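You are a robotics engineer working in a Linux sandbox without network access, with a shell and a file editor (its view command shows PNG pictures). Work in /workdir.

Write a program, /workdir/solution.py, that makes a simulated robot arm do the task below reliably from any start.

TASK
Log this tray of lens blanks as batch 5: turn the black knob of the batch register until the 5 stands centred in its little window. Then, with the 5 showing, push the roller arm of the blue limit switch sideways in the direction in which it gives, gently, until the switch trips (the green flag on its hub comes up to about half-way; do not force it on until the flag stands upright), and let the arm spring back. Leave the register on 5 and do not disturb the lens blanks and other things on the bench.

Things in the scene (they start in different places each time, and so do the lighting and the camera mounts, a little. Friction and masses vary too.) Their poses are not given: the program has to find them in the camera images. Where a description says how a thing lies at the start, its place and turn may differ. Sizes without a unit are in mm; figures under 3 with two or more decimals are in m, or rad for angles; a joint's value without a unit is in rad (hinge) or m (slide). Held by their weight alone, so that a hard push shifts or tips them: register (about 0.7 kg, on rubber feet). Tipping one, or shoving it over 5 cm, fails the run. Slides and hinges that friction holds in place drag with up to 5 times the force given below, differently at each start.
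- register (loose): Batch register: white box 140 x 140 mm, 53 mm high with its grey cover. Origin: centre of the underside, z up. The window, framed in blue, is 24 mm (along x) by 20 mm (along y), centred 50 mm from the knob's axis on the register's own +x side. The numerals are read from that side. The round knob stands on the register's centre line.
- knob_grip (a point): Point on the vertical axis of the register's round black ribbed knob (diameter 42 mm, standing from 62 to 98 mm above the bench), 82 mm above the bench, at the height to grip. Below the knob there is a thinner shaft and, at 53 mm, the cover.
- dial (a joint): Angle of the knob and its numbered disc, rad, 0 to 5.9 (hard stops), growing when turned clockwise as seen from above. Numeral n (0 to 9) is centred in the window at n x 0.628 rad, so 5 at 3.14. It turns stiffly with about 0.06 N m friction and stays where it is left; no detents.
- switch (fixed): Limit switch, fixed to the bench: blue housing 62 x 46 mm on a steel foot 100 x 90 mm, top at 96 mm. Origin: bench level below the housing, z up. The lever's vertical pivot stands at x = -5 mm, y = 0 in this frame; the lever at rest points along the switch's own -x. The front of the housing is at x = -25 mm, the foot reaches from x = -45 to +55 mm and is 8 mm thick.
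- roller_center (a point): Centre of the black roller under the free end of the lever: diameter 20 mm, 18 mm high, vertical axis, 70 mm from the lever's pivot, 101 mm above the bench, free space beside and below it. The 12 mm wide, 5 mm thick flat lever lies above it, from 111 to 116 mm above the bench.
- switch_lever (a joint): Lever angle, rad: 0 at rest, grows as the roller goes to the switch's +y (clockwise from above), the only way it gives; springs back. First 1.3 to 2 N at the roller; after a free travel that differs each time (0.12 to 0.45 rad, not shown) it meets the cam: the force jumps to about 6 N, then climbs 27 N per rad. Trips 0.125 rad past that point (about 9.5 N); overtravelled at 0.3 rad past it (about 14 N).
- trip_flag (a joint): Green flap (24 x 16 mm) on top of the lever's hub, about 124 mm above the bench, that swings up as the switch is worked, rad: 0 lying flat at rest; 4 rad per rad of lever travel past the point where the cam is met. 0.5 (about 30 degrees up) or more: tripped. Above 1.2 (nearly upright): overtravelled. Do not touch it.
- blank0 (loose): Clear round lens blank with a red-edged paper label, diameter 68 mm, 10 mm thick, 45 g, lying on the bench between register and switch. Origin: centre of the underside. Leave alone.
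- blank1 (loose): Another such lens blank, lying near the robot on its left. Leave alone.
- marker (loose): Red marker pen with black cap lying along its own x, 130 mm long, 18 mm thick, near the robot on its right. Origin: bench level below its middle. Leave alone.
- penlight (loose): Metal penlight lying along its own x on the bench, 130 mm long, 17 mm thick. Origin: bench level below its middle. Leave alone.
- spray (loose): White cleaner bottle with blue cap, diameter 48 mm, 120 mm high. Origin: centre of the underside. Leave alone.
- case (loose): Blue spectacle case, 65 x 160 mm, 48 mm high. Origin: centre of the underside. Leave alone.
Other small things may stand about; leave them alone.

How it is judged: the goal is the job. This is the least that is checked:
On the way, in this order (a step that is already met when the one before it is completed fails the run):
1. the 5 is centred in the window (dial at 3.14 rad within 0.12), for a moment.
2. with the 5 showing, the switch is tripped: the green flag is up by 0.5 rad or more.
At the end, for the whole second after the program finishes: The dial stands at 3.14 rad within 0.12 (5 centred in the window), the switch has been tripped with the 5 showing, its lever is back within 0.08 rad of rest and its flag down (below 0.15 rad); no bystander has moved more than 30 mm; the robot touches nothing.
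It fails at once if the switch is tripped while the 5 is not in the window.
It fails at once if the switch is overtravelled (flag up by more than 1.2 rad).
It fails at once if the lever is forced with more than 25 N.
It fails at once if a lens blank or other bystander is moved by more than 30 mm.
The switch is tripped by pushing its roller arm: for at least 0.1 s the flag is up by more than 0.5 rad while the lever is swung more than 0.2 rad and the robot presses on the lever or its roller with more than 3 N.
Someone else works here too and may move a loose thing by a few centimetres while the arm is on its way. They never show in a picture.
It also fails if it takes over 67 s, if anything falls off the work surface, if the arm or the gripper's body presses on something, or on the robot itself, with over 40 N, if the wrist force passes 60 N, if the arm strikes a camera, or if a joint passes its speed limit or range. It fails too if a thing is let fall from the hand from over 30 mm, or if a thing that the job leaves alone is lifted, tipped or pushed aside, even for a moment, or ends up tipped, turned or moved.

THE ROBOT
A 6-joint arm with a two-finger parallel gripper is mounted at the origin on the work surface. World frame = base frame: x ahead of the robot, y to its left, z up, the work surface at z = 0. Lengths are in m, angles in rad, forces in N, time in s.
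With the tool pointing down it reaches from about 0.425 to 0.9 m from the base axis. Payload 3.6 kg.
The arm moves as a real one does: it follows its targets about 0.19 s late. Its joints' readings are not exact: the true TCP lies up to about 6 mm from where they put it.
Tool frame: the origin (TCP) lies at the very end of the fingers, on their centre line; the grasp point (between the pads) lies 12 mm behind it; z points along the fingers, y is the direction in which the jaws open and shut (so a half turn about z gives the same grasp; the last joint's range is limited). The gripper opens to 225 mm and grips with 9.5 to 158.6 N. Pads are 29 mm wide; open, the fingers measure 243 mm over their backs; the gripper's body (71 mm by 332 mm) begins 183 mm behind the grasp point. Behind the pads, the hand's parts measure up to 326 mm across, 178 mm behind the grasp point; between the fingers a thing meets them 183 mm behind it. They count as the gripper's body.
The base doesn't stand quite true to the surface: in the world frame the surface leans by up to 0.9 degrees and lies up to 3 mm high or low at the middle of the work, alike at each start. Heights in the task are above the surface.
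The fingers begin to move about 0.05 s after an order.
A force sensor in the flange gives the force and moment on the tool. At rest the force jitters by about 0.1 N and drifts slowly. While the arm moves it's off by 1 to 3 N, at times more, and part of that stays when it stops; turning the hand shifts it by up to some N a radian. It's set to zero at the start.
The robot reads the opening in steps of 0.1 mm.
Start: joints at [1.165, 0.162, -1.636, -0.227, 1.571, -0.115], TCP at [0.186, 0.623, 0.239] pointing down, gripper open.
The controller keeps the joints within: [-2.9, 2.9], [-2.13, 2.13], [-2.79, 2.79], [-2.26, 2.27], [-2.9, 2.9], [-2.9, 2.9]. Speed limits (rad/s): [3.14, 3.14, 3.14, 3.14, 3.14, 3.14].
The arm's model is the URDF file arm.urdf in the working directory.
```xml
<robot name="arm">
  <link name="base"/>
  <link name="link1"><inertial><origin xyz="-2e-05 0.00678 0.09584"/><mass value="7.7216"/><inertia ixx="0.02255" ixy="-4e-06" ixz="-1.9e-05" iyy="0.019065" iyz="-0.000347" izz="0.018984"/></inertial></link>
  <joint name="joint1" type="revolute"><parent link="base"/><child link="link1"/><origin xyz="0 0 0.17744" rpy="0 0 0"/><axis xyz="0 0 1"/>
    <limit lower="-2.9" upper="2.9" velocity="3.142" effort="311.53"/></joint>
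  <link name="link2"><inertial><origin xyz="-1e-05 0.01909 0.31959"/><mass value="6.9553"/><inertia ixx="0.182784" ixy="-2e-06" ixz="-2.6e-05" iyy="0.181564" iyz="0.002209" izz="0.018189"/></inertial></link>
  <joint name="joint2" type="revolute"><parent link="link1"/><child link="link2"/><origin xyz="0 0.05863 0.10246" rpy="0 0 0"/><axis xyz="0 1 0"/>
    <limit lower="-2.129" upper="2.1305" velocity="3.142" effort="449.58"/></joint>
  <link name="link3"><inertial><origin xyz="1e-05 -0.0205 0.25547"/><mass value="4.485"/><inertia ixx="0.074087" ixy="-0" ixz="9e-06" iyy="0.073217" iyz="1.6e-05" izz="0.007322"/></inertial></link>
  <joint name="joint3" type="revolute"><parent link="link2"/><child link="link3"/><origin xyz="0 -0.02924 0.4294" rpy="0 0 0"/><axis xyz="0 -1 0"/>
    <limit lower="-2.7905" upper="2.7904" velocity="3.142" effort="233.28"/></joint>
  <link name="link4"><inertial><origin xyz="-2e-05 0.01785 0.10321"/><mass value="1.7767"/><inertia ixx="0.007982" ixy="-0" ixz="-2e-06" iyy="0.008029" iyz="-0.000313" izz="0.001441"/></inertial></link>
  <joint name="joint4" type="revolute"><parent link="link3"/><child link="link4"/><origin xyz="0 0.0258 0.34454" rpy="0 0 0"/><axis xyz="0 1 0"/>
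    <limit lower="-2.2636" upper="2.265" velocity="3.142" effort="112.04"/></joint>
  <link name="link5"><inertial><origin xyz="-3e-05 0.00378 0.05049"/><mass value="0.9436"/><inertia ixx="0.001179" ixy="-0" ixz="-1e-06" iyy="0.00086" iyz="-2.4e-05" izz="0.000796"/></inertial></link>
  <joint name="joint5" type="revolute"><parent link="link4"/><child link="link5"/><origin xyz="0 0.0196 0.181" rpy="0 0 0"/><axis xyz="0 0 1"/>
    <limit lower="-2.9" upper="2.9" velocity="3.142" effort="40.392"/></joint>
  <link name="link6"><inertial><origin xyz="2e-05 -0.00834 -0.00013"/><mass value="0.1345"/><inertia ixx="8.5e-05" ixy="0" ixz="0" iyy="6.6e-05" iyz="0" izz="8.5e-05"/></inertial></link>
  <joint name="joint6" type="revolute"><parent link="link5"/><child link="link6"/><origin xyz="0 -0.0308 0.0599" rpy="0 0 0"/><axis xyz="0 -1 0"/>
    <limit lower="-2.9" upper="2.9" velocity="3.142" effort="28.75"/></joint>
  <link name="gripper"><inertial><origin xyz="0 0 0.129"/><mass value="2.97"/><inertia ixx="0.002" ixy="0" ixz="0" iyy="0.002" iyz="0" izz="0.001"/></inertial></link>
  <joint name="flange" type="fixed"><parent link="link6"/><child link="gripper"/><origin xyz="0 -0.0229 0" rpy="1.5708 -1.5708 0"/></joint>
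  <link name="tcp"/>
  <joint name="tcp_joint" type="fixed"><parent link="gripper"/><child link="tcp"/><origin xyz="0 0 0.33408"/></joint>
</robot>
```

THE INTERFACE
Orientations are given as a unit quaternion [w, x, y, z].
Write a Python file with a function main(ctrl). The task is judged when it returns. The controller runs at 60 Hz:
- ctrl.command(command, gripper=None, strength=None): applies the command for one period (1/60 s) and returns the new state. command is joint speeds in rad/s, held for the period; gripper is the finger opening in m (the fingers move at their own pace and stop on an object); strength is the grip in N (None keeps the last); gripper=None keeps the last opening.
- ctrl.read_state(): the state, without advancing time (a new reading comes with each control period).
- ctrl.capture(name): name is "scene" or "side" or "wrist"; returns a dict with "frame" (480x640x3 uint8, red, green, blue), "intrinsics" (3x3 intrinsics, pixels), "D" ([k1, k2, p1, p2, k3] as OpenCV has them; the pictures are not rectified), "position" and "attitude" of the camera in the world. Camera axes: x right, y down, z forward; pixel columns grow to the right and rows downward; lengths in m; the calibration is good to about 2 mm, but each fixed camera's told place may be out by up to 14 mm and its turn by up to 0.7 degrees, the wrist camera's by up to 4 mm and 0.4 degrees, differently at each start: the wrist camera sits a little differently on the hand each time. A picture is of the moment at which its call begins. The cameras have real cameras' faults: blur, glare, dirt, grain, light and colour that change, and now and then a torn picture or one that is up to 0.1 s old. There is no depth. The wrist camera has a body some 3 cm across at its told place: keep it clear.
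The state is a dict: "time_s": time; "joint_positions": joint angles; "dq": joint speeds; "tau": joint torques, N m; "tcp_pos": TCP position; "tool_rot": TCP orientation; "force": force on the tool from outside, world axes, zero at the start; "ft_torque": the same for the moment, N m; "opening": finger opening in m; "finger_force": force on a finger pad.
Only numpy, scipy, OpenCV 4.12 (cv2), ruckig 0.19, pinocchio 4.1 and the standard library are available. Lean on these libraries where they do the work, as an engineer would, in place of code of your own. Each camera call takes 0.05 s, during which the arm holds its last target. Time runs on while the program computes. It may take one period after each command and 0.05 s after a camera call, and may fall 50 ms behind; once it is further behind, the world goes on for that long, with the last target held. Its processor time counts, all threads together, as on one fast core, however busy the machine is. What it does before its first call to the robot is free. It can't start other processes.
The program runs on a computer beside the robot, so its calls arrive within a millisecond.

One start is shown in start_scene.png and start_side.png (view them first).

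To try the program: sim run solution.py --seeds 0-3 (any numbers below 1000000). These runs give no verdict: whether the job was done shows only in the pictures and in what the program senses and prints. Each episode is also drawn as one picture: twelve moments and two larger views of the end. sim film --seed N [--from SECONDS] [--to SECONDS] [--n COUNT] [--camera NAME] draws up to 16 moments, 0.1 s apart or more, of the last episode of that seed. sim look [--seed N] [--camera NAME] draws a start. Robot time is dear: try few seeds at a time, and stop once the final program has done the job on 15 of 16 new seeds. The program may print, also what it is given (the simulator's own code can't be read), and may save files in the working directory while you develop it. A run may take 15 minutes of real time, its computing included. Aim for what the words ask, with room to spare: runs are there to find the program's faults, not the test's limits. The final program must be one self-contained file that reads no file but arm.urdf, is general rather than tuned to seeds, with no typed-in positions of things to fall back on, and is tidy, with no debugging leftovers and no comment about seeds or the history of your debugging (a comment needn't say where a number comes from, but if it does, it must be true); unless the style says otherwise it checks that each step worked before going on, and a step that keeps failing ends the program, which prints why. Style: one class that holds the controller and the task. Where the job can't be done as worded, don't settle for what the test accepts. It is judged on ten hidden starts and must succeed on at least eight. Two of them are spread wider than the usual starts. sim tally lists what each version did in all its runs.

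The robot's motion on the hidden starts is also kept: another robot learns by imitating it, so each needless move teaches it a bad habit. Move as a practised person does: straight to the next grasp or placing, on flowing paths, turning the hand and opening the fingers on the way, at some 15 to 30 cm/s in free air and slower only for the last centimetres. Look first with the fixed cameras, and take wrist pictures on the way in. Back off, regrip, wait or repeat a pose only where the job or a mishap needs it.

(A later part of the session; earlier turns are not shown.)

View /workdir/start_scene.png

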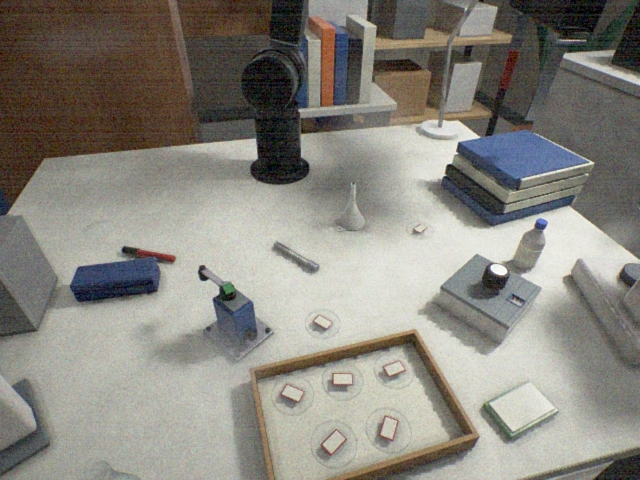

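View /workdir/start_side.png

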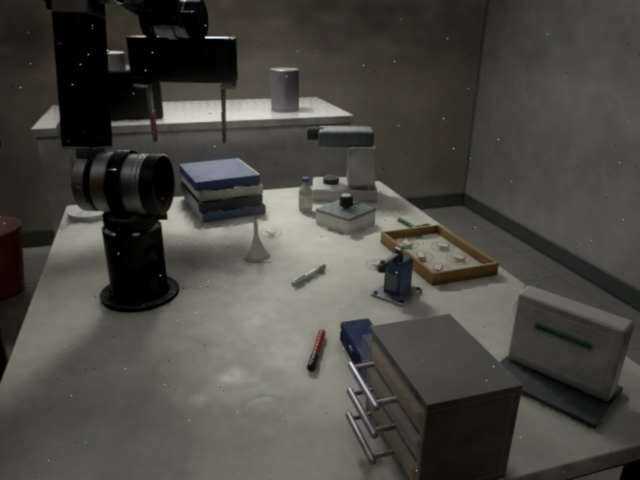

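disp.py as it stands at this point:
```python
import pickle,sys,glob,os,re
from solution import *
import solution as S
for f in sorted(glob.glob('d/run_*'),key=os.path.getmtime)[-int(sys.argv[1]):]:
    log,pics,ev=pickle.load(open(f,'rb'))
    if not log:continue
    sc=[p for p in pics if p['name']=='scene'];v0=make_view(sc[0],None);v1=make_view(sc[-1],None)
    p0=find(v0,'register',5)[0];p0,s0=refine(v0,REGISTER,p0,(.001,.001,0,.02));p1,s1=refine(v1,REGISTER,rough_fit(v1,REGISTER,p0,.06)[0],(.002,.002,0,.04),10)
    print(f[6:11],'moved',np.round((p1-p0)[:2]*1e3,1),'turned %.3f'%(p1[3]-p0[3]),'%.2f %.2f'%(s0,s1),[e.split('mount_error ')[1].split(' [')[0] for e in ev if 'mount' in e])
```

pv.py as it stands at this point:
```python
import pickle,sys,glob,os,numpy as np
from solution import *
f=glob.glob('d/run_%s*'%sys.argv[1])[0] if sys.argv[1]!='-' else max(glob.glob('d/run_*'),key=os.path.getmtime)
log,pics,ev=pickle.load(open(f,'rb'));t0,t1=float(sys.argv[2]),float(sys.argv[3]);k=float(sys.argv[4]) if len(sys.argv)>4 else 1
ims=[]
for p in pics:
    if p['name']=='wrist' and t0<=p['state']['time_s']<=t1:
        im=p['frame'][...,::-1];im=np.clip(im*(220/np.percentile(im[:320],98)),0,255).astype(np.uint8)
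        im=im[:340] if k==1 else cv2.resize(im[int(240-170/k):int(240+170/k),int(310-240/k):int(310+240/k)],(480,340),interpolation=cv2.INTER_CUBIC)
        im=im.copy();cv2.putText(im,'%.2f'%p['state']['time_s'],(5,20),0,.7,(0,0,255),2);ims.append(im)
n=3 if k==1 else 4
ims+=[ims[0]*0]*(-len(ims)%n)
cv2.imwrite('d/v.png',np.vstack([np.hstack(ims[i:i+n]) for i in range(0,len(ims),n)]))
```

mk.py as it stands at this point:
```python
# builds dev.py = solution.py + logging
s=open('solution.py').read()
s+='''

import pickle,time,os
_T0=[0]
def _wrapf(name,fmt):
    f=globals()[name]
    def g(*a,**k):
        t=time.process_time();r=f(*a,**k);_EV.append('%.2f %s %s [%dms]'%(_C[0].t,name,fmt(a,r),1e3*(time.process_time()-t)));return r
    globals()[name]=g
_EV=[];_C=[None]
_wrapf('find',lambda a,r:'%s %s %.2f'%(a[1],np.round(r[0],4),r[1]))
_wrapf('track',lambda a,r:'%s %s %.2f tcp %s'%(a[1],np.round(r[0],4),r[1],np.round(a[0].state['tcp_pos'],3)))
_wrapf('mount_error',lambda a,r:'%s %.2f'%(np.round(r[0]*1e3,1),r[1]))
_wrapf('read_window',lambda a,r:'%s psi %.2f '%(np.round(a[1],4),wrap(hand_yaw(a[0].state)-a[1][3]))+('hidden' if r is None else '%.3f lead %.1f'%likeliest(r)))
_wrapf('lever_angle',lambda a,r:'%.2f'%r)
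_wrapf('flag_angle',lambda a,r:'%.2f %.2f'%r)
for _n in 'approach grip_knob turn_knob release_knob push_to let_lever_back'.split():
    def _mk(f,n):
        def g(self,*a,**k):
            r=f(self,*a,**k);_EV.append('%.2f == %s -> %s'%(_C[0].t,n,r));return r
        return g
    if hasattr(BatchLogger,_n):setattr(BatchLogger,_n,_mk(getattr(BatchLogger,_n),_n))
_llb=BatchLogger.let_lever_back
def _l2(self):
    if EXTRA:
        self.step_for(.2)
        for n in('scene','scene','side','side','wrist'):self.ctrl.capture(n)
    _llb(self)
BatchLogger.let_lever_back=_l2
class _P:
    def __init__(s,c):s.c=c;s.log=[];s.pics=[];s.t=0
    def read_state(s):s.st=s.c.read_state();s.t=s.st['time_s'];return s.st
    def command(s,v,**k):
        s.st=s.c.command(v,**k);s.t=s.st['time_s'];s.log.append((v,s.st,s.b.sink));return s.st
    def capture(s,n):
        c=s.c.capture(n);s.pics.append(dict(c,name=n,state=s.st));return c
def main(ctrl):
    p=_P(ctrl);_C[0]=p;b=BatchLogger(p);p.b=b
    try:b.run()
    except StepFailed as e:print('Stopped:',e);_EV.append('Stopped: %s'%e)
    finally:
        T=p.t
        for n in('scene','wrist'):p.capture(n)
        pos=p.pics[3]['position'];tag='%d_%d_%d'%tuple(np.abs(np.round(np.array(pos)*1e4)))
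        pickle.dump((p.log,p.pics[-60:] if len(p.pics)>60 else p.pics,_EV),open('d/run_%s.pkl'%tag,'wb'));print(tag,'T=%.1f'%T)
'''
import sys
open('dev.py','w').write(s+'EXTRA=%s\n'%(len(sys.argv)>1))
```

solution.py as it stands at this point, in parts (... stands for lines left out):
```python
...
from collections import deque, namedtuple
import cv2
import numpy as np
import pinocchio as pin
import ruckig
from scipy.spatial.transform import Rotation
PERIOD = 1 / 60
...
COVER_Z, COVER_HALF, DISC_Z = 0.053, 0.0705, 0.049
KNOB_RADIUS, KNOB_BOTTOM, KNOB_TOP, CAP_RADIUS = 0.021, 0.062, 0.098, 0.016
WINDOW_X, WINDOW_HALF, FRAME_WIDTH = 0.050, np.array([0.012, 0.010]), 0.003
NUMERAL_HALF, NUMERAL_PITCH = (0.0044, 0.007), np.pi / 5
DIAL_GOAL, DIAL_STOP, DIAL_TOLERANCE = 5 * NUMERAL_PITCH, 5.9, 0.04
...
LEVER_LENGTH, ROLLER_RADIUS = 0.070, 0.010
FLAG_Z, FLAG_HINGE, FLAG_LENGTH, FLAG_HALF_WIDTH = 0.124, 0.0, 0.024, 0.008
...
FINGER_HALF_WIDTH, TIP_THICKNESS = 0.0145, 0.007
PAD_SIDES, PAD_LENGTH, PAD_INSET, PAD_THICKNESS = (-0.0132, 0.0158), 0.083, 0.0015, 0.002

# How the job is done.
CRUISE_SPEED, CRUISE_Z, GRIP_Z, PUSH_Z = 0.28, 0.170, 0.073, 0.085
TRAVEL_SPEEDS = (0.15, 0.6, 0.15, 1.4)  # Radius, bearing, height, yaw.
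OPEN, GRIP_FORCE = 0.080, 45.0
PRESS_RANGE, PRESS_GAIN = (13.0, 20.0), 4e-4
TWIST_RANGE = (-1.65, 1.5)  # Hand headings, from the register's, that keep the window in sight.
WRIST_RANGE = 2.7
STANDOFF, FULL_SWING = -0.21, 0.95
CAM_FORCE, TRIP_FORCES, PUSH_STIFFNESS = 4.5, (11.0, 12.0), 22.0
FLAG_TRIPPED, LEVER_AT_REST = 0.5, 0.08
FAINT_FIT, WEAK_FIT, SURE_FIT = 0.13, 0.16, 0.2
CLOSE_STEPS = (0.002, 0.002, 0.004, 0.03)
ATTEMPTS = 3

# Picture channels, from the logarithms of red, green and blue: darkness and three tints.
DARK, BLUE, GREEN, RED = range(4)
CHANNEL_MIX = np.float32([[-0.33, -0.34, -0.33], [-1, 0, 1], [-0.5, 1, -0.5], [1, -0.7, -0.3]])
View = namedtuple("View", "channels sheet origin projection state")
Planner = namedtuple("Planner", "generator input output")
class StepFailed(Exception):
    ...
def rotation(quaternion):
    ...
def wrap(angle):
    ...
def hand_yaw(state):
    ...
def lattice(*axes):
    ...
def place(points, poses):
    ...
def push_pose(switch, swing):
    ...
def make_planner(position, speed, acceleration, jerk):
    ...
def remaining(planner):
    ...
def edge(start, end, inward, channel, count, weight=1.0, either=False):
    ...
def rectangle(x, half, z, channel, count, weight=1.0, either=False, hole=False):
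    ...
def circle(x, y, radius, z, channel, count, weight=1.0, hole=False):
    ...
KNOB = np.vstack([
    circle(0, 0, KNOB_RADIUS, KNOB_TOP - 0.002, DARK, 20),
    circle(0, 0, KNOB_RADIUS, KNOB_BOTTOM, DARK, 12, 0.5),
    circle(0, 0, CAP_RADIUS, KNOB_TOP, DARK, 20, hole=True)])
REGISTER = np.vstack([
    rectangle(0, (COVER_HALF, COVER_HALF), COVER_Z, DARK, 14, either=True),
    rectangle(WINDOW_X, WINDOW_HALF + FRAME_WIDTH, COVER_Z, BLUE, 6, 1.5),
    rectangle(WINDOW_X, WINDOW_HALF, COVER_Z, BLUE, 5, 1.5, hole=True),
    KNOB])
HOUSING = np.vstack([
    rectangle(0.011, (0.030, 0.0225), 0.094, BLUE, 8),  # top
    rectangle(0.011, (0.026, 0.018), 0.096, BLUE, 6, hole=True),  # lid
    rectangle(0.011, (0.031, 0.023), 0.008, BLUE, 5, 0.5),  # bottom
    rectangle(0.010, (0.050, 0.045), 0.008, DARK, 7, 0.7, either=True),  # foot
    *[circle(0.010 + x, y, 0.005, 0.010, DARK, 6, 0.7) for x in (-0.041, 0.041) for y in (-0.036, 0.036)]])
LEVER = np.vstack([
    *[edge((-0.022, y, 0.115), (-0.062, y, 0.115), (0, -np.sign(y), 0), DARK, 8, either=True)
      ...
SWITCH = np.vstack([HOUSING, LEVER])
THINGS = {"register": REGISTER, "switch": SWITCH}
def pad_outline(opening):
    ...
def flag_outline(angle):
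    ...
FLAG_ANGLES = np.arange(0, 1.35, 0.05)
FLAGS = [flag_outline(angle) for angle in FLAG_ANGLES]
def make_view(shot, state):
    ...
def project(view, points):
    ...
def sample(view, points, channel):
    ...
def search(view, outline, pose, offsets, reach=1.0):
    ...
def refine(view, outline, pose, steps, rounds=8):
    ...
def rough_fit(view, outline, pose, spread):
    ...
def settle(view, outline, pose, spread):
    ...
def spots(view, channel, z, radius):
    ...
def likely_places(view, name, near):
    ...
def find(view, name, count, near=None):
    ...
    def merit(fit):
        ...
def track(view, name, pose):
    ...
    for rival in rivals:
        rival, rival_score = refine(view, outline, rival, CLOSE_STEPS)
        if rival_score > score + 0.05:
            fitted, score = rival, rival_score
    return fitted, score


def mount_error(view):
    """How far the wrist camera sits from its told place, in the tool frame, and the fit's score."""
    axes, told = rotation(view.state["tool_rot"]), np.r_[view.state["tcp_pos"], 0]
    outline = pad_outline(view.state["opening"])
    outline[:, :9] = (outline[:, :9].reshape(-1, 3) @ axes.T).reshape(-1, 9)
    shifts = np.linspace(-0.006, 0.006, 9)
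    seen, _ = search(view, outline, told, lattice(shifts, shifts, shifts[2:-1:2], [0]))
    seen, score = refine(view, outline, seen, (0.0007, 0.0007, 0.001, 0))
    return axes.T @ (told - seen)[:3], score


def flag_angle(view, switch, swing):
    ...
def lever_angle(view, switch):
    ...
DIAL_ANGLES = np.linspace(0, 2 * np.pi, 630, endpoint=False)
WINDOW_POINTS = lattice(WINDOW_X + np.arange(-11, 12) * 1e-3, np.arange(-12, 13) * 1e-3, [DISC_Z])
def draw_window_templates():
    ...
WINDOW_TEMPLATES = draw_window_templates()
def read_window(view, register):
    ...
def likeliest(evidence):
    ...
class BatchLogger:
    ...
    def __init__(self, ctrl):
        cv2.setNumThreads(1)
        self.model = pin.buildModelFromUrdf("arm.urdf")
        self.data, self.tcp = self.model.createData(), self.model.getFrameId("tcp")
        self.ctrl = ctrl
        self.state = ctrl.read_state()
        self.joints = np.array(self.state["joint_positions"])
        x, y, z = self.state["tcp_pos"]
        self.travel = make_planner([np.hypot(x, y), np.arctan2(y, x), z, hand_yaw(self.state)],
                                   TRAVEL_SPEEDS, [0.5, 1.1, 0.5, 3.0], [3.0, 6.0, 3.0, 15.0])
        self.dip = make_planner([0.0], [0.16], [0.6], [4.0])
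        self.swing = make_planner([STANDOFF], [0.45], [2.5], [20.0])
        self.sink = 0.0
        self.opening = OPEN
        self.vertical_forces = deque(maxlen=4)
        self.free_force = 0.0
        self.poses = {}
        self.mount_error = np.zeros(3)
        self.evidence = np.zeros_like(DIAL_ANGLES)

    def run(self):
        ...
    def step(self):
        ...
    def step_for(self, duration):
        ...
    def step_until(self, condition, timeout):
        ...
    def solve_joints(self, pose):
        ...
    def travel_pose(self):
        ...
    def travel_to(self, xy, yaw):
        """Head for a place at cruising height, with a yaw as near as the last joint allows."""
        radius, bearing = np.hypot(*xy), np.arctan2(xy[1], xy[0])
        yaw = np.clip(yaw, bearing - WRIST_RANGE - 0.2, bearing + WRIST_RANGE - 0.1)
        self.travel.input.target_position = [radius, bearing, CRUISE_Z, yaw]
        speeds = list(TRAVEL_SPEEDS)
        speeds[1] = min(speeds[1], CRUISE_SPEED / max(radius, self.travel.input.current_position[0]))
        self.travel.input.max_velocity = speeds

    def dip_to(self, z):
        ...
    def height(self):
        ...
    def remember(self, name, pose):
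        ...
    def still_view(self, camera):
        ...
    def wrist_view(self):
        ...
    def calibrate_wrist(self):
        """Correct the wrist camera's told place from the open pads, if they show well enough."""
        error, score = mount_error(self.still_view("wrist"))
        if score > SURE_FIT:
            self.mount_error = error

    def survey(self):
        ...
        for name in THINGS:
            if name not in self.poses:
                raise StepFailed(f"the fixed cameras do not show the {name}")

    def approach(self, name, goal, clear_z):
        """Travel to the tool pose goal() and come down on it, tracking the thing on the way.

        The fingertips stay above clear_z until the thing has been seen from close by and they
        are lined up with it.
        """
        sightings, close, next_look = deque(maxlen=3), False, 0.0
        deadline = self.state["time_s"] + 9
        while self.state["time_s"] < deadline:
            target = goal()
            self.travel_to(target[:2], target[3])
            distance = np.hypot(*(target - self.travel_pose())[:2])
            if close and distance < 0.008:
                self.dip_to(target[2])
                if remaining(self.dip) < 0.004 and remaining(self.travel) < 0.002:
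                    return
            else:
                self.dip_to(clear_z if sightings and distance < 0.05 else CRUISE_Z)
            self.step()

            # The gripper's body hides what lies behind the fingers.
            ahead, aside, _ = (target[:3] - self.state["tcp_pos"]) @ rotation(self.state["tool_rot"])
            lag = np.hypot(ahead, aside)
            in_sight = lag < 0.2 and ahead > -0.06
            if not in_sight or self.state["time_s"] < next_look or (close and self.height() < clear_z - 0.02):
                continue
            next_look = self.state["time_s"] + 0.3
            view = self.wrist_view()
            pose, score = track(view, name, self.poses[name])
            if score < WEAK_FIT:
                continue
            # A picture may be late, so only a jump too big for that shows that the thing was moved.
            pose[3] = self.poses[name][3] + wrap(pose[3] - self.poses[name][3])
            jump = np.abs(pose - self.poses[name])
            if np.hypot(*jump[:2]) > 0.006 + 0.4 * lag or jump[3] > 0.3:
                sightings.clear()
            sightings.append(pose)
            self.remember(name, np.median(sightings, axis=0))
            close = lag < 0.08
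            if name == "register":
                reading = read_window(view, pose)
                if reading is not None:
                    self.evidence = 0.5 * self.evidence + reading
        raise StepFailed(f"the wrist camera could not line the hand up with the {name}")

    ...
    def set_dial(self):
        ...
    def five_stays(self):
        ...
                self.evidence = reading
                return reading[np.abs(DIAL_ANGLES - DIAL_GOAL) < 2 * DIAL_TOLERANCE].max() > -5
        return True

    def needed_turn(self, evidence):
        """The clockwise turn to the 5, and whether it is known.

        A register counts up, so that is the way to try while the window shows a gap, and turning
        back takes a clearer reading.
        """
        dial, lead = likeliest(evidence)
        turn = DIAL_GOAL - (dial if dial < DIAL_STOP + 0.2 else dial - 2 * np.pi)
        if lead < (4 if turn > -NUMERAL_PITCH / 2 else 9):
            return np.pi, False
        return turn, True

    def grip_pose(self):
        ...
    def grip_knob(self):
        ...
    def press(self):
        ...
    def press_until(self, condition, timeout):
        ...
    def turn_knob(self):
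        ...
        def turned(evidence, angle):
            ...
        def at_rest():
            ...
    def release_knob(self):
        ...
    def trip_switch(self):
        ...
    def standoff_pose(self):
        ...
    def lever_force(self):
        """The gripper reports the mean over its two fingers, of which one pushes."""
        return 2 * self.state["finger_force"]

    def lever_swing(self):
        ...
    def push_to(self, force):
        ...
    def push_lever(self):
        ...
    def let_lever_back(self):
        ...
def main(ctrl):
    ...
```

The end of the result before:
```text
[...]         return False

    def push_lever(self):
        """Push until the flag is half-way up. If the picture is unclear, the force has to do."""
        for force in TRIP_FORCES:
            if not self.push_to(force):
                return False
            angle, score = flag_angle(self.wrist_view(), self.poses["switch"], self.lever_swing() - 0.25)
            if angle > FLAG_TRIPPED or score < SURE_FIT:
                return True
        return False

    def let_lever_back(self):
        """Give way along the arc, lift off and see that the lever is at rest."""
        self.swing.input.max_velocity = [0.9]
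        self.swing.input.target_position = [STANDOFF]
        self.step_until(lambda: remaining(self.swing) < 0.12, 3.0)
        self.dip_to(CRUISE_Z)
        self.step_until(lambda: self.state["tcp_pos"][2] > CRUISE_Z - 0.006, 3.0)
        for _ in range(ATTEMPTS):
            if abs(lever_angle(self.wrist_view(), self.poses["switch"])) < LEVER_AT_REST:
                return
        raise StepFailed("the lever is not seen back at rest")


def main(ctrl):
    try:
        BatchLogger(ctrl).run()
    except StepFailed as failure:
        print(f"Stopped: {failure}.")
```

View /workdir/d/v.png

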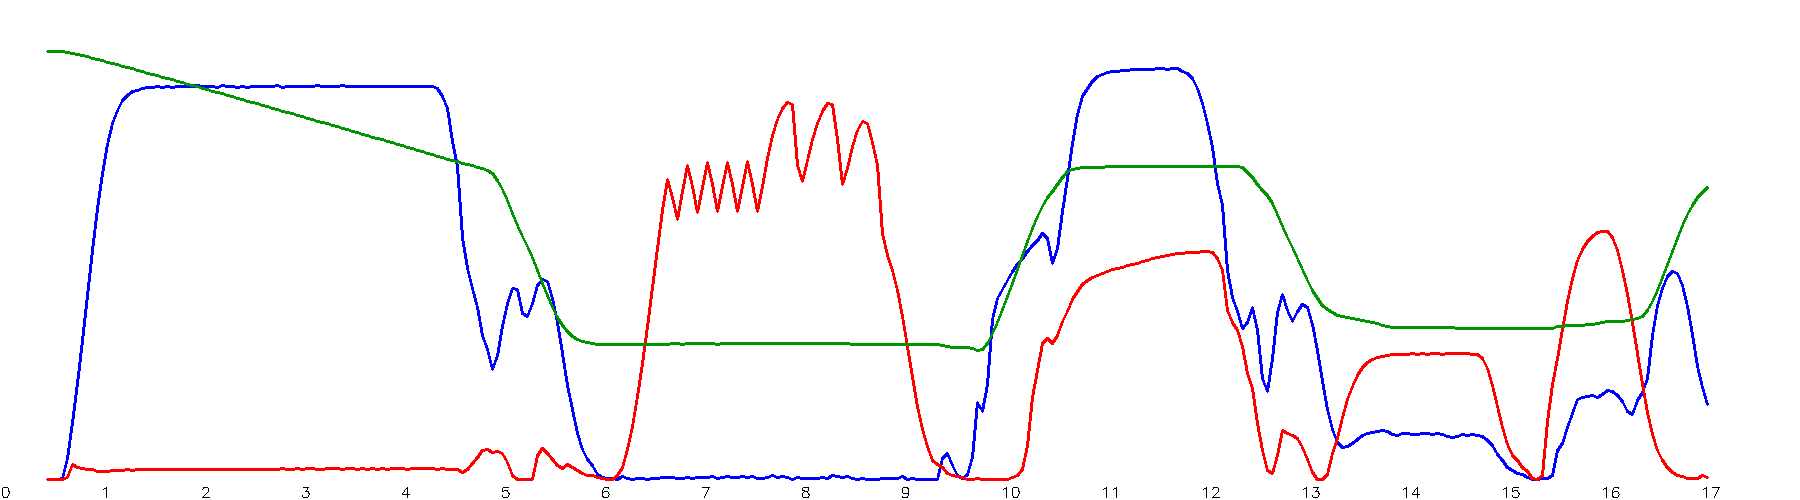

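```bash
cd /workdir; python3 - <<'E'
s=open('solution.py').read()
def rep(a,b):
    global s
    assert s.count(a)==1,a
    s=s.replace(a,b)
rep("def mount_error(view)","def fit_mount(view)")
rep("error, score = mount_error(","error, score = fit_mount(")
rep('"""The gripper reports the mean over its two fingers, of which one pushes."""','"""A push on the back of one shut finger shows at half its size in the pad force."""')
rep("""            if close and distance < 0.008:
""","""            if close and distance < 0.008 and abs(self.state["opening"] - self.opening) < 0.01:
""")
rep("""        The fingertips stay above clear_z until the thing has been seen from close by and they
        are lined up with it.
""","""        The fingertips stay above clear_z until the thing has been seen from close by and they
        are lined up with it and at their opening.
""")
rep("WRIST_RANGE = 2.7\n","YAW_RANGE = (-2.9, 2.6)  # Hand headings, from the bearing, that the last joint reaches.\n")
rep("np.clip(yaw, bearing - WRIST_RANGE - 0.2, bearing + WRIST_RANGE - 0.1)","np.clip(yaw, bearing + YAW_RANGE[0], bearing + YAW_RANGE[1])")
rep("STANDOFF, FULL_SWING = -0.21, 0.95","STANDOFF, FULL_SWING = -0.21, 0.95  # Angles of the pushing finger about the lever's pivot.")
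rep("FAINT_FIT, WEAK_FIT, SURE_FIT = 0.13, 0.16, 0.2","FAINT_FIT, WEAK_FIT, SURE_FIT = 0.13, 0.16, 0.2  # Outline scores.")
open('solution.py','w').write(s)
E
sed -i "s/_wrapf('mount_error'/_wrapf('fit_mount'/" mk.py; sed -i "s/mount_error /fit_mount /" sm.py disp.py; python3 mk.py
# A: survey off by 6 cm and a quarter turn; late 35 mm "move"; B: turn on to 7 unnoticed, so it must come back and regrip
cat dev.py > fa.py; cat >> fa.py <<'E'
_sv=BatchLogger.survey
def _sv2(self):
    _sv(self);self.poses['register']+=(.04,-.045,0,.5);self.poses['switch']+=(-.03,.035,0,.4)
BatchLogger.survey=_sv2
_tr=track;_n=[0]
def track(view,name,pose):
    p,s=_tr(view,name,pose)
    if name=='register' and s>.2 and np.hypot(*(view.state['tcp_pos'][:2]-p[:2]-(.03,.018)))>.02 and not _n[0]:return p+(.03,.018,0,0),s
    if name=='register' and s>.2:_n[0]=1
    return p,s
E
cat dev.py > fb.py; cat >> fb.py <<'E'
_tk=BatchLogger.turn_knob;_n=[0]
def _tk2(self):
    r=_tk(self)
    if not _n[0]:
        _n[0]=1;p=self.travel_pose();self.travel_to(p[:2],p[3]-1.2);self.press_until(lambda:False,1.8)
    return r
BatchLogger.turn_knob=_tk2
E
sim run fa.py --seeds 58 | grep -v drawn; sim run fb.py --seeds 27 | grep -v drawn; python3 sm.py 2 v | cut -c1-150; python3 disp.py 2; sim tally
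```

```text
seed 58: ran (18.91 s, 0.12 s of it while the program computed)
  peaks (forces smoothed over 0.04 s; joint_speed as a share of its limit): {'wrist_N': 14.72, 'joint_speed': 0.43}
  printed:
    Done: the register shows 5, and the switch was tripped and has sprung back.
    10701_1400_6054 T=17.5
1 run
seed 27: ran (34.09 s, 0.12 s of it while the program computed)
  peaks (forces smoothed over 0.04 s; joint_speed as a share of its limit): {'wrist_N': 31.52, 'joint_speed': 0.44}
  printed:
    Done: the register shows 5, and the switch was tripped and has sprung back.
    10922_1204_5980 T=32.6
1 run
##### d/run_10701_1400_6054.pkl
0.00 find register [ 0.641  -0.1626  0.      0.0543] 0.32 [195ms]
0.00 find switch [0.456  0.3589 0.     0.2184] 0.33 [172ms]
4.66 find register [ 0.6532 -0.1594  0.      0.0597] 0.26 [139ms]
4.66 track register [ 0.6533 -0.1596 -0.0011  0.0573] 0.26 tcp [ 0.689 -0.142  0.176] [171ms]
4.66 read_window [ 0.6533 -0.1596 -0.0011  0.0573] psi 1.93 1.755 lead 6.3 [6ms]
4.96 track register [ 6.530e-01 -1.593e-01 -3.000e-04  7.090e-02] 0.37 tcp [ 0.68  -0.193  0.173] [24ms]
4.96 read_window [ 6.530e-01 -1.593e-01 -3.000e-04  7.090e-02] psi 1.95 1.775 lead 6.3 [7ms]
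5.26 track register [ 6.528e-01 -1.590e-01  4.000e-04  7.220e-02] 0.38 tcp [ 0.675 -0.201  0.16 ] [23ms]
5.26 read_window [ 6.528e-01 -1.590e-01  4.000e-04  7.220e-02] psi 1.91 1.765 lead 5.5 [4ms]
5.56 track register [ 0.6533 -0.1588 -0.0008  0.0718] 0.38 tcp [ 0.668 -0.191  0.134] [28ms]
5.56 read_window [ 0.6533 -0.1588 -0.0008  0.0718] psi 1.71 1.785 lead 7.1 [8ms]
5.86 track register [ 0.6538 -0.1585  0.0015  0.0734] 0.36 tcp [ 0.66  -0.178  0.118] [23ms]
5.86 read_window [ 0.6538 -0.1585  0.0015  0.0734] psi 1.48 1.775 lead 7.9 [8ms]
6.16 track register [ 0.6538 -0.1583 -0.0008  0.0605] 0.35 tcp [ 0.654 -0.164  0.113] [23ms]
6.16 read_window [ 0.6538 -0.1583 -0.0008  0.0605] psi 1.39 1.775 lead 5.8 [8ms]
6.47 == approach -> None
6.99 == grip_knob -> True
7.88 read_window [ 6.544e-01 -1.587e-01  2.000e-04  7.650e-02] psi 0.85 0.529 lead 1.7 [4ms]
8.29 read_window [ 6.549e-01 -1.588e-01  1.000e-04  7.900e-02] psi 0.34 2.793 lead 0.3 [4ms]
8.88 read_window [ 0.6551 -0.1587  0.0008  0.0743] psi -0.00 3.132 lead 10.0 [8ms]
8.88 == turn_knob -> True
9.54 == release_knob -> None
9.99 read_window [ 6.551e-01 -1.586e-01 -6.000e-04  7.640e-02] psi 0.02 3.142 lead 7.7 [8ms]
11.41 find switch [0.4654 0.3602 0.     0.2225] 0.17 [103ms]
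11.41 track switch [ 0.4507  0.3834 -0.0046  0.5111] 0.14 tcp [0.533 0.208 0.172] [139ms]
11.72 find switch [0.463  0.3627 0.     0.228 ] 0.21 [151ms]
11.72 track switch [0.4653 0.362  0.0065 0.2305] 0.22 tcp [0.482 0.269 0.172] [191ms]
12.03 track switch [0.4663 0.3624 0.0078 0.2152] 0.26 tcp [0.434 0.313 0.171] [27ms]
12.34 track switch [0.4669 0.3636 0.0098 0.1965] 0.25 tcp [0.406 0.335 0.156] [27ms]
12.64 track switch [0.4664 0.3627 0.007  0.1902] 0.23 tcp [0.403 0.333 0.146] [27ms]
12.94 track switch [0.4671 0.3625 0.0096 0.1965] 0.25 tcp [0.407 0.324 0.141] [23ms]
13.22 == approach -> None
15.34 == push_to -> True
15.34 flag_angle 0.70 0.31 [51ms]
17.46 lever_angle 0.01 [12ms]
17.46 == let_lever_back -> None
mount ['[-1.6  1.   0.1] 0.47']
grip F [[0.8, -5.4, -7.6], [0.9, -6.7, -11.7], [0.9, -6.8, -13.2], [-1.7, -2.6, -11.4], [-3.0, 0.5, -11.2], [-5.5, 2.3, -13.3], [-6.3, 2.8, -13.9]] si
push 2ff 11.0 wrist [-0.1 11.2 -2.2] maxF 11.8 first contact yaw 0.208 top yaw -0.379
vmax 0.29 T 17.5
##### d/run_10922_1204_5980.pkl
0.00 find register [ 0.539  -0.2485  0.     -0.692 ] 0.38 [175ms]
0.00 find switch [ 0.6629  0.2939  0.     -0.1   ] 0.28 [163ms]
4.49 track register [ 0.5242 -0.2582  0.0033 -0.6666] 0.31 tcp [ 0.567 -0.195  0.178] [23ms]
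4.49 read_window [ 0.5242 -0.2582  0.0033 -0.6666] psi 1.52 hidden [4ms]
4.79 track register [ 5.223e-01 -2.606e-01 -5.000e-04 -6.729e-01] 0.38 tcp [ 0.546 -0.239  0.173] [27ms]
4.79 read_window [ 5.223e-01 -2.606e-01 -5.000e-04 -6.729e-01] psi 1.50 hidden [4ms]
5.09 track register [ 0.522  -0.2603  0.0013 -0.6854] 0.41 tcp [ 0.53  -0.257  0.155] [43ms]
5.09 read_window [ 0.522  -0.2603  0.0013 -0.6854] psi 1.51 1.795 lead 5.5 [3ms]
5.74 == approach -> None
6.17 == grip_knob -> True
7.06 read_window [ 0.5217 -0.2614 -0.0011 -0.7191] psi 0.88 0.549 lead 3.0 [7ms]
7.47 read_window [ 0.5223 -0.2617 -0.0011 -0.6697] psi 0.33 2.822 lead 0.4 [7ms]
8.04 read_window [ 0.5222 -0.2619 -0.0015 -0.6635] psi -0.01 3.142 lead 4.2 [8ms]
8.04 == turn_knob -> True
10.49 == release_knob -> None
10.94 read_window [ 0.5258 -0.2592  0.0037 -0.6512] psi -1.18 4.328 lead 3.6 [4ms]
11.01 track register [ 0.5226 -0.2626 -0.0015 -0.6662] 0.39 tcp [ 0.536 -0.244  0.154] [23ms]
11.01 read_window [ 0.5226 -0.2626 -0.0015 -0.6662] psi -1.13 4.328 lead 7.3 [8ms]
11.32 track register [ 0.5237 -0.2623 -0.0036 -0.6728] 0.41 tcp [ 0.559 -0.202  0.167] [23ms]
11.32 read_window [ 0.5237 -0.2623 -0.0036 -0.6728] psi -0.93 4.318 lead 4.4 [4ms]
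11.62 track register [ 0.5272 -0.2574 -0.0027 -0.658 ] 0.44 tcp [ 0.574 -0.15   0.168] [20ms]
11.62 read_window [ 0.5272 -0.2574 -0.0027 -0.658 ] psi -0.76 4.338 lead 6.2 [8ms]
11.93 track register [ 0.524  -0.2627 -0.0017 -0.6832] 0.47 tcp [ 0.578 -0.131  0.171] [16ms]
11.93 read_window [ 0.524  -0.2627 -0.0017 -0.6832] psi -0.70 4.348 lead 7.9 [8ms]
12.24 track register [ 0.5233 -0.2631 -0.0022 -0.6833] 0.45 tcp [ 0.574 -0.152  0.173] [23ms]
12.24 read_window [ 0.5233 -0.2631 -0.0022 -0.6833] psi -0.83 4.338 lead 3.9 [4ms]
12.54 track register [ 0.5229 -0.2633 -0.0027 -0.6706] 0.38 tcp [ 0.554 -0.205  0.172] [24ms]
12.54 read_window [ 0.5229 -0.2633 -0.0027 -0.6706] psi -1.00 4.328 lead 6.3 [8ms]
12.86 track register [ 5.221e-01 -2.627e-01 -2.000e-04 -6.763e-01] 0.42 tcp [ 0.532 -0.25   0.166] [23ms]
12.86 read_window [ 5.221e-01 -2.627e-01 -2.000e-04 -6.763e-01] psi -1.15 4.328 lead 1.6 [8ms]
13.16 track register [ 0.5213 -0.2636 -0.004  -0.6674] 0.42 tcp [ 0.525 -0.262  0.134] [16ms]
13.16 read_window [ 0.5213 -0.2636 -0.004  -0.6674] psi -1.20 4.348 lead 4.6 [3ms]
15.43 == approach -> None
15.89 == grip_knob -> True
16.54 read_window [ 0.5247 -0.2613 -0.0011 -0.7185] psi 1.33 4.518 lead 7.0 [3ms]
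17.01 read_window [ 0.5256 -0.262  -0.0009 -0.6846] psi 0.79 5.056 lead 3.6 [4ms]
18.19 read_window [ 5.256e-01 -2.618e-01 -1.000e-04 -6.769e-01] psi 1.30 4.548 lead 4.3 [8ms]
18.62 read_window [ 0.5256 -0.2619 -0.0008 -0.684 ] psi 1.50 4.348 lead 12.0 [4ms]
18.91 read_window [ 0.5257 -0.2617 -0.     -0.684 ] psi 1.51 4.338 lead 10.7 [8ms]
18.98 read_window [ 0.5257 -0.2617 -0.     -0.684 ] psi 1.51 4.338 lead 10.2 [7ms]
19.04 read_window [ 0.5257 -0.2617 -0.     -0.684 ] psi 1.51 4.338 lead 10.7 [7ms]
19.11 read_window [ 0.5257 -0.2617 -0.     -0.684 ] psi 1.51 4.338 lead 10.9 [7ms]
19.11 == turn_knob -> False
19.79 == release_knob -> None
19.81 track register [ 5.255e-01 -2.618e-01  1.000e-04 -6.790e-01] 0.40 tcp [ 0.52  -0.262  0.084] [20ms]
19.81 read_window [ 5.255e-01 -2.618e-01  1.000e-04 -6.790e-01] psi 1.50 hidden [4ms]
20.11 track register [ 0.5257 -0.2618  0.0009 -0.6765] 0.43 tcp [ 0.521 -0.262  0.121] [24ms]
20.11 read_window [ 0.5257 -0.2618  0.0009 -0.6765] psi 1.49 4.348 lead 8.4 [7ms]
20.41 track register [ 0.5256 -0.2623 -0.001  -0.6771] 0.44 tcp [ 0.522 -0.263  0.142] [24ms]
20.41 read_window [ 0.5256 -0.2623 -0.001  -0.6771] psi 1.39 4.338 lead 9.5 [8ms]
20.71 track register [ 0.5254 -0.2626 -0.0027 -0.6837] 0.46 tcp [ 0.525 -0.265  0.134] [24ms]
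20.71 read_window [ 0.5254 -0.2626 -0.0027 -0.6837] psi 1.13 4.318 lead 6.6 [4ms]
22.49 == approach -> None
22.94 == grip_knob -> True
23.82 read_window [ 0.5276 -0.264  -0.0019 -0.673 ] psi -0.70 3.860 lead 0.3 [8ms]
24.27 read_window [ 0.5276 -0.2638 -0.002  -0.6731] psi -0.19 3.969 lead 0.1 [8ms]
24.69 read_window [ 5.281e-01 -2.641e-01 -4.000e-04 -6.739e-01] psi -0.01 3.162 lead 4.9 [4ms]
24.69 == turn_knob -> True
25.36 == release_knob -> None
25.81 read_window [ 0.5276 -0.2646 -0.0019 -0.6717] psi 0.05 3.152 lead 5.6 [3ms]
27.26 track switch [ 0.6521  0.2902  0.0076 -0.0763] 0.36 tcp [0.623 0.081 0.173] [24ms]
27.56 track switch [ 0.6518  0.2913  0.0095 -0.0975] 0.38 tcp [0.616 0.151 0.173] [24ms]
27.86 track switch [ 0.6523  0.2941  0.0077 -0.0794] 0.39 tcp [0.599 0.216 0.173] [23ms]
28.16 track switch [ 0.6526  0.2951  0.0084 -0.0873] 0.44 tcp [0.588 0.257 0.165] [24ms]
28.57 == approach -> None
30.64 == push_to -> True
30.64 flag_angle 0.90 0.51 [79ms]
32.64 lever_angle -0.01 [15ms]
32.64 == let_lever_back -> None
mount ['[-0.  -3.3 -2. ] 0.67']
grip F [[-1.1, -5.0, -10.6], [-3.9, 8.3, -13.2], [0.8, 13.7, -20.6], [-1.6, -12.0, -18.4], [-4.0, 1.4, -7.0], [-0.8, 11.4, -16.5], [-6.4, -2.9, -16.3]
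push 2ff 10.9 wrist [-0.5 10.3 -4.1] maxF 14.8 first contact yaw -0.077 top yaw -0.578
vmax 0.28 T 32.6
10701 moved [0.7 0. ] turned 0.002 0.32 0.31 ['[-1.6  1.   0.1] 0.47']
10922 moved [ 5.6 -2.1] turned -0.002 0.38 0.37 ['[-0.  -3.3 -2. ] 0.67']
version 1, cap.py: 2 runs, on seeds 0-1; peak wrist force 0 N, highest fall 0 mm, largest shift of a thing to be left alone 0 mm
version 2, ex1.py: 1 runs, on seeds 0; peak wrist force 3 N, highest fall 0 mm, largest shift of a thing to be left alone 0 mm
version 3, ex2.py: 1 runs, on seeds 0; peak wrist force 12 N, highest fall 0 mm, largest shift of a thing to be left alone 0 mm
version 4, dev.py: 1 runs, on seeds 1; peak wrist force 20 N, highest fall 0 mm, largest shift of a thing to be left alone 0 mm
version 5, dev.py: 3 runs, on seeds 2-4; peak wrist force 28 N, highest fall 0 mm, largest shift of a thing to be left alone 0 mm
version 6, dev.py: 4 runs, on seeds 26,28,31,56; peak wrist force 26 N, highest fall 0 mm, largest shift of a thing to be left alone 0 mm
version 7, dev.py: 6 runs, on seeds 26,56,65,81-82,90; peak wrist force 29 N, highest fall 0 mm, largest shift of a thing to be left alone 0 mm
version 8, fa.py: 1 runs, on seeds 58; peak wrist force 15 N, highest fall 0 mm, largest shift of a thing to be left alone 0 mm
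version 9, fb.py: 1 runs, on seeds 27; peak wrist force 32 N, highest fall 0 mm, largest shift of a thing to be left alone 0 mm
The program as it stands hasn't run.
```

```bash
cd /workdir; python3 - <<'E'
s=open('solution.py').read()
def rep(a,b):
    global s
    assert s.count(a)==1,a
    s=s.replace(a,b)
rep("""        A register counts up, so that is the way to try while the window shows a gap, and turning
        back takes a clearer reading.
""","""        While the window is unclear the hand keeps to its direction, at first that of counting up.
        Reversing takes a clearer reading than going on.
""")
rep("""        if lead < (4 if turn > -NUMERAL_PITCH / 2 else 9):
            return np.pi, False
        return turn, True
""","""        reverse = turn * self.direction < -NUMERAL_PITCH / 2
        if lead < (8 if reverse else 4):
            return self.direction * np.pi, False
        if reverse:
            self.direction = -self.direction
        return turn, True
""")
rep("""        self.evidence = np.zeros_like(DIAL_ANGLES)
""","""        self.evidence = np.zeros_like(DIAL_ANGLES)
        self.direction = 1
""")
open('solution.py','w').write(s)
E
python3 mk.py; (cat dev.py; sed -n '/^_tk=BatchLogger/,$p' fb.py) > fb2.py; sim run fb2.py --seeds 27 | grep -v drawn; python3 sm.py 1 v | grep -E '==|read' | cut -c1-110 | tail -32; python3 pv.py 10701 12.2 16 2
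```

View /workdir/d/v.png

```text
seed 27: ran (25.94 s, 0.09 s of it while the program computed)
  peaks (forces smoothed over 0.04 s; joint_speed as a share of its limit): {'wrist_N': 21.67, 'joint_speed': 0.44}
  printed:
    Done: the register shows 5, and the switch was tripped and has sprung back.
    10922_1204_5980 T=24.5
1 run
4.46 read_window [ 0.5244 -0.2583  0.0033 -0.6635] psi 1.52 hidden [0ms]
4.76 read_window [ 5.196e-01 -2.644e-01 -2.000e-04 -6.779e-01] psi 1.51 hidden [0ms]
5.06 read_window [ 0.5215 -0.2609 -0.0016 -0.6795] psi 1.51 1.795 lead 5.6 [6ms]
5.72 == approach -> None
6.16 == grip_knob -> True
7.04 read_window [ 0.5222 -0.2609  0.     -0.6779] psi 0.83 2.304 lead 6.7 [3ms]
7.46 read_window [ 0.522  -0.2618 -0.001  -0.6686] psi 0.32 0.937 lead 0.5 [7ms]
8.03 read_window [ 0.5223 -0.262  -0.0011 -0.6684] psi -0.01 3.142 lead 5.2 [7ms]
8.03 == turn_knob -> True
10.49 == release_knob -> None
10.94 read_window [ 0.5248 -0.26    0.004  -0.6481] psi -1.19 4.328 lead 1.6 [4ms]
11.01 read_window [ 0.5217 -0.263  -0.0018 -0.6675] psi -1.13 4.338 lead 5.7 [4ms]
11.32 read_window [ 0.5225 -0.263  -0.0035 -0.671 ] psi -0.92 4.318 lead 6.1 [3ms]
11.62 read_window [ 0.5294 -0.2593 -0.0038 -0.6277] psi -0.65 4.338 lead 4.5 [4ms]
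11.93 read_window [ 0.5239 -0.2643 -0.0083 -0.69  ] psi -0.31 4.348 lead 5.3 [8ms]
12.24 read_window [ 0.5235 -0.2628 -0.0011 -0.6845] psi -0.20 4.348 lead 5.9 [8ms]
12.54 read_window [ 0.5225 -0.2634 -0.0023 -0.6726] psi -0.30 4.348 lead 6.9 [4ms]
12.86 read_window [ 0.5226 -0.2632 -0.0028 -0.6789] psi -0.58 4.338 lead 5.8 [7ms]
13.16 read_window [ 0.5184 -0.2662  0.0091 -0.6449] psi -0.95 4.289 lead 1.9 [7ms]
13.47 read_window [ 0.5218 -0.2627 -0.0025 -0.6789] psi -1.14 4.328 lead 2.4 [8ms]
13.78 read_window [ 0.5213 -0.2635  0.0007 -0.6689] psi -1.21 4.338 lead 4.3 [8ms]
14.24 == approach -> None
14.78 == grip_knob -> True
15.66 read_window [ 0.5234 -0.2619 -0.0024 -0.6784] psi -0.67 3.850 lead 0.5 [7ms]
16.11 read_window [ 0.523  -0.262  -0.0019 -0.6695] psi -0.18 3.341 lead 0.0 [8ms]
16.54 read_window [ 0.5228 -0.2618 -0.0016 -0.6637] psi -0.01 3.162 lead 4.0 [11ms]
16.54 == turn_knob -> True
17.21 == release_knob -> None
17.66 read_window [ 0.5228 -0.2619 -0.0047 -0.6781] psi 0.06 3.142 lead 3.6 [3ms]
20.39 == approach -> None
22.48 == push_to -> True
24.49 == let_lever_back -> None
```

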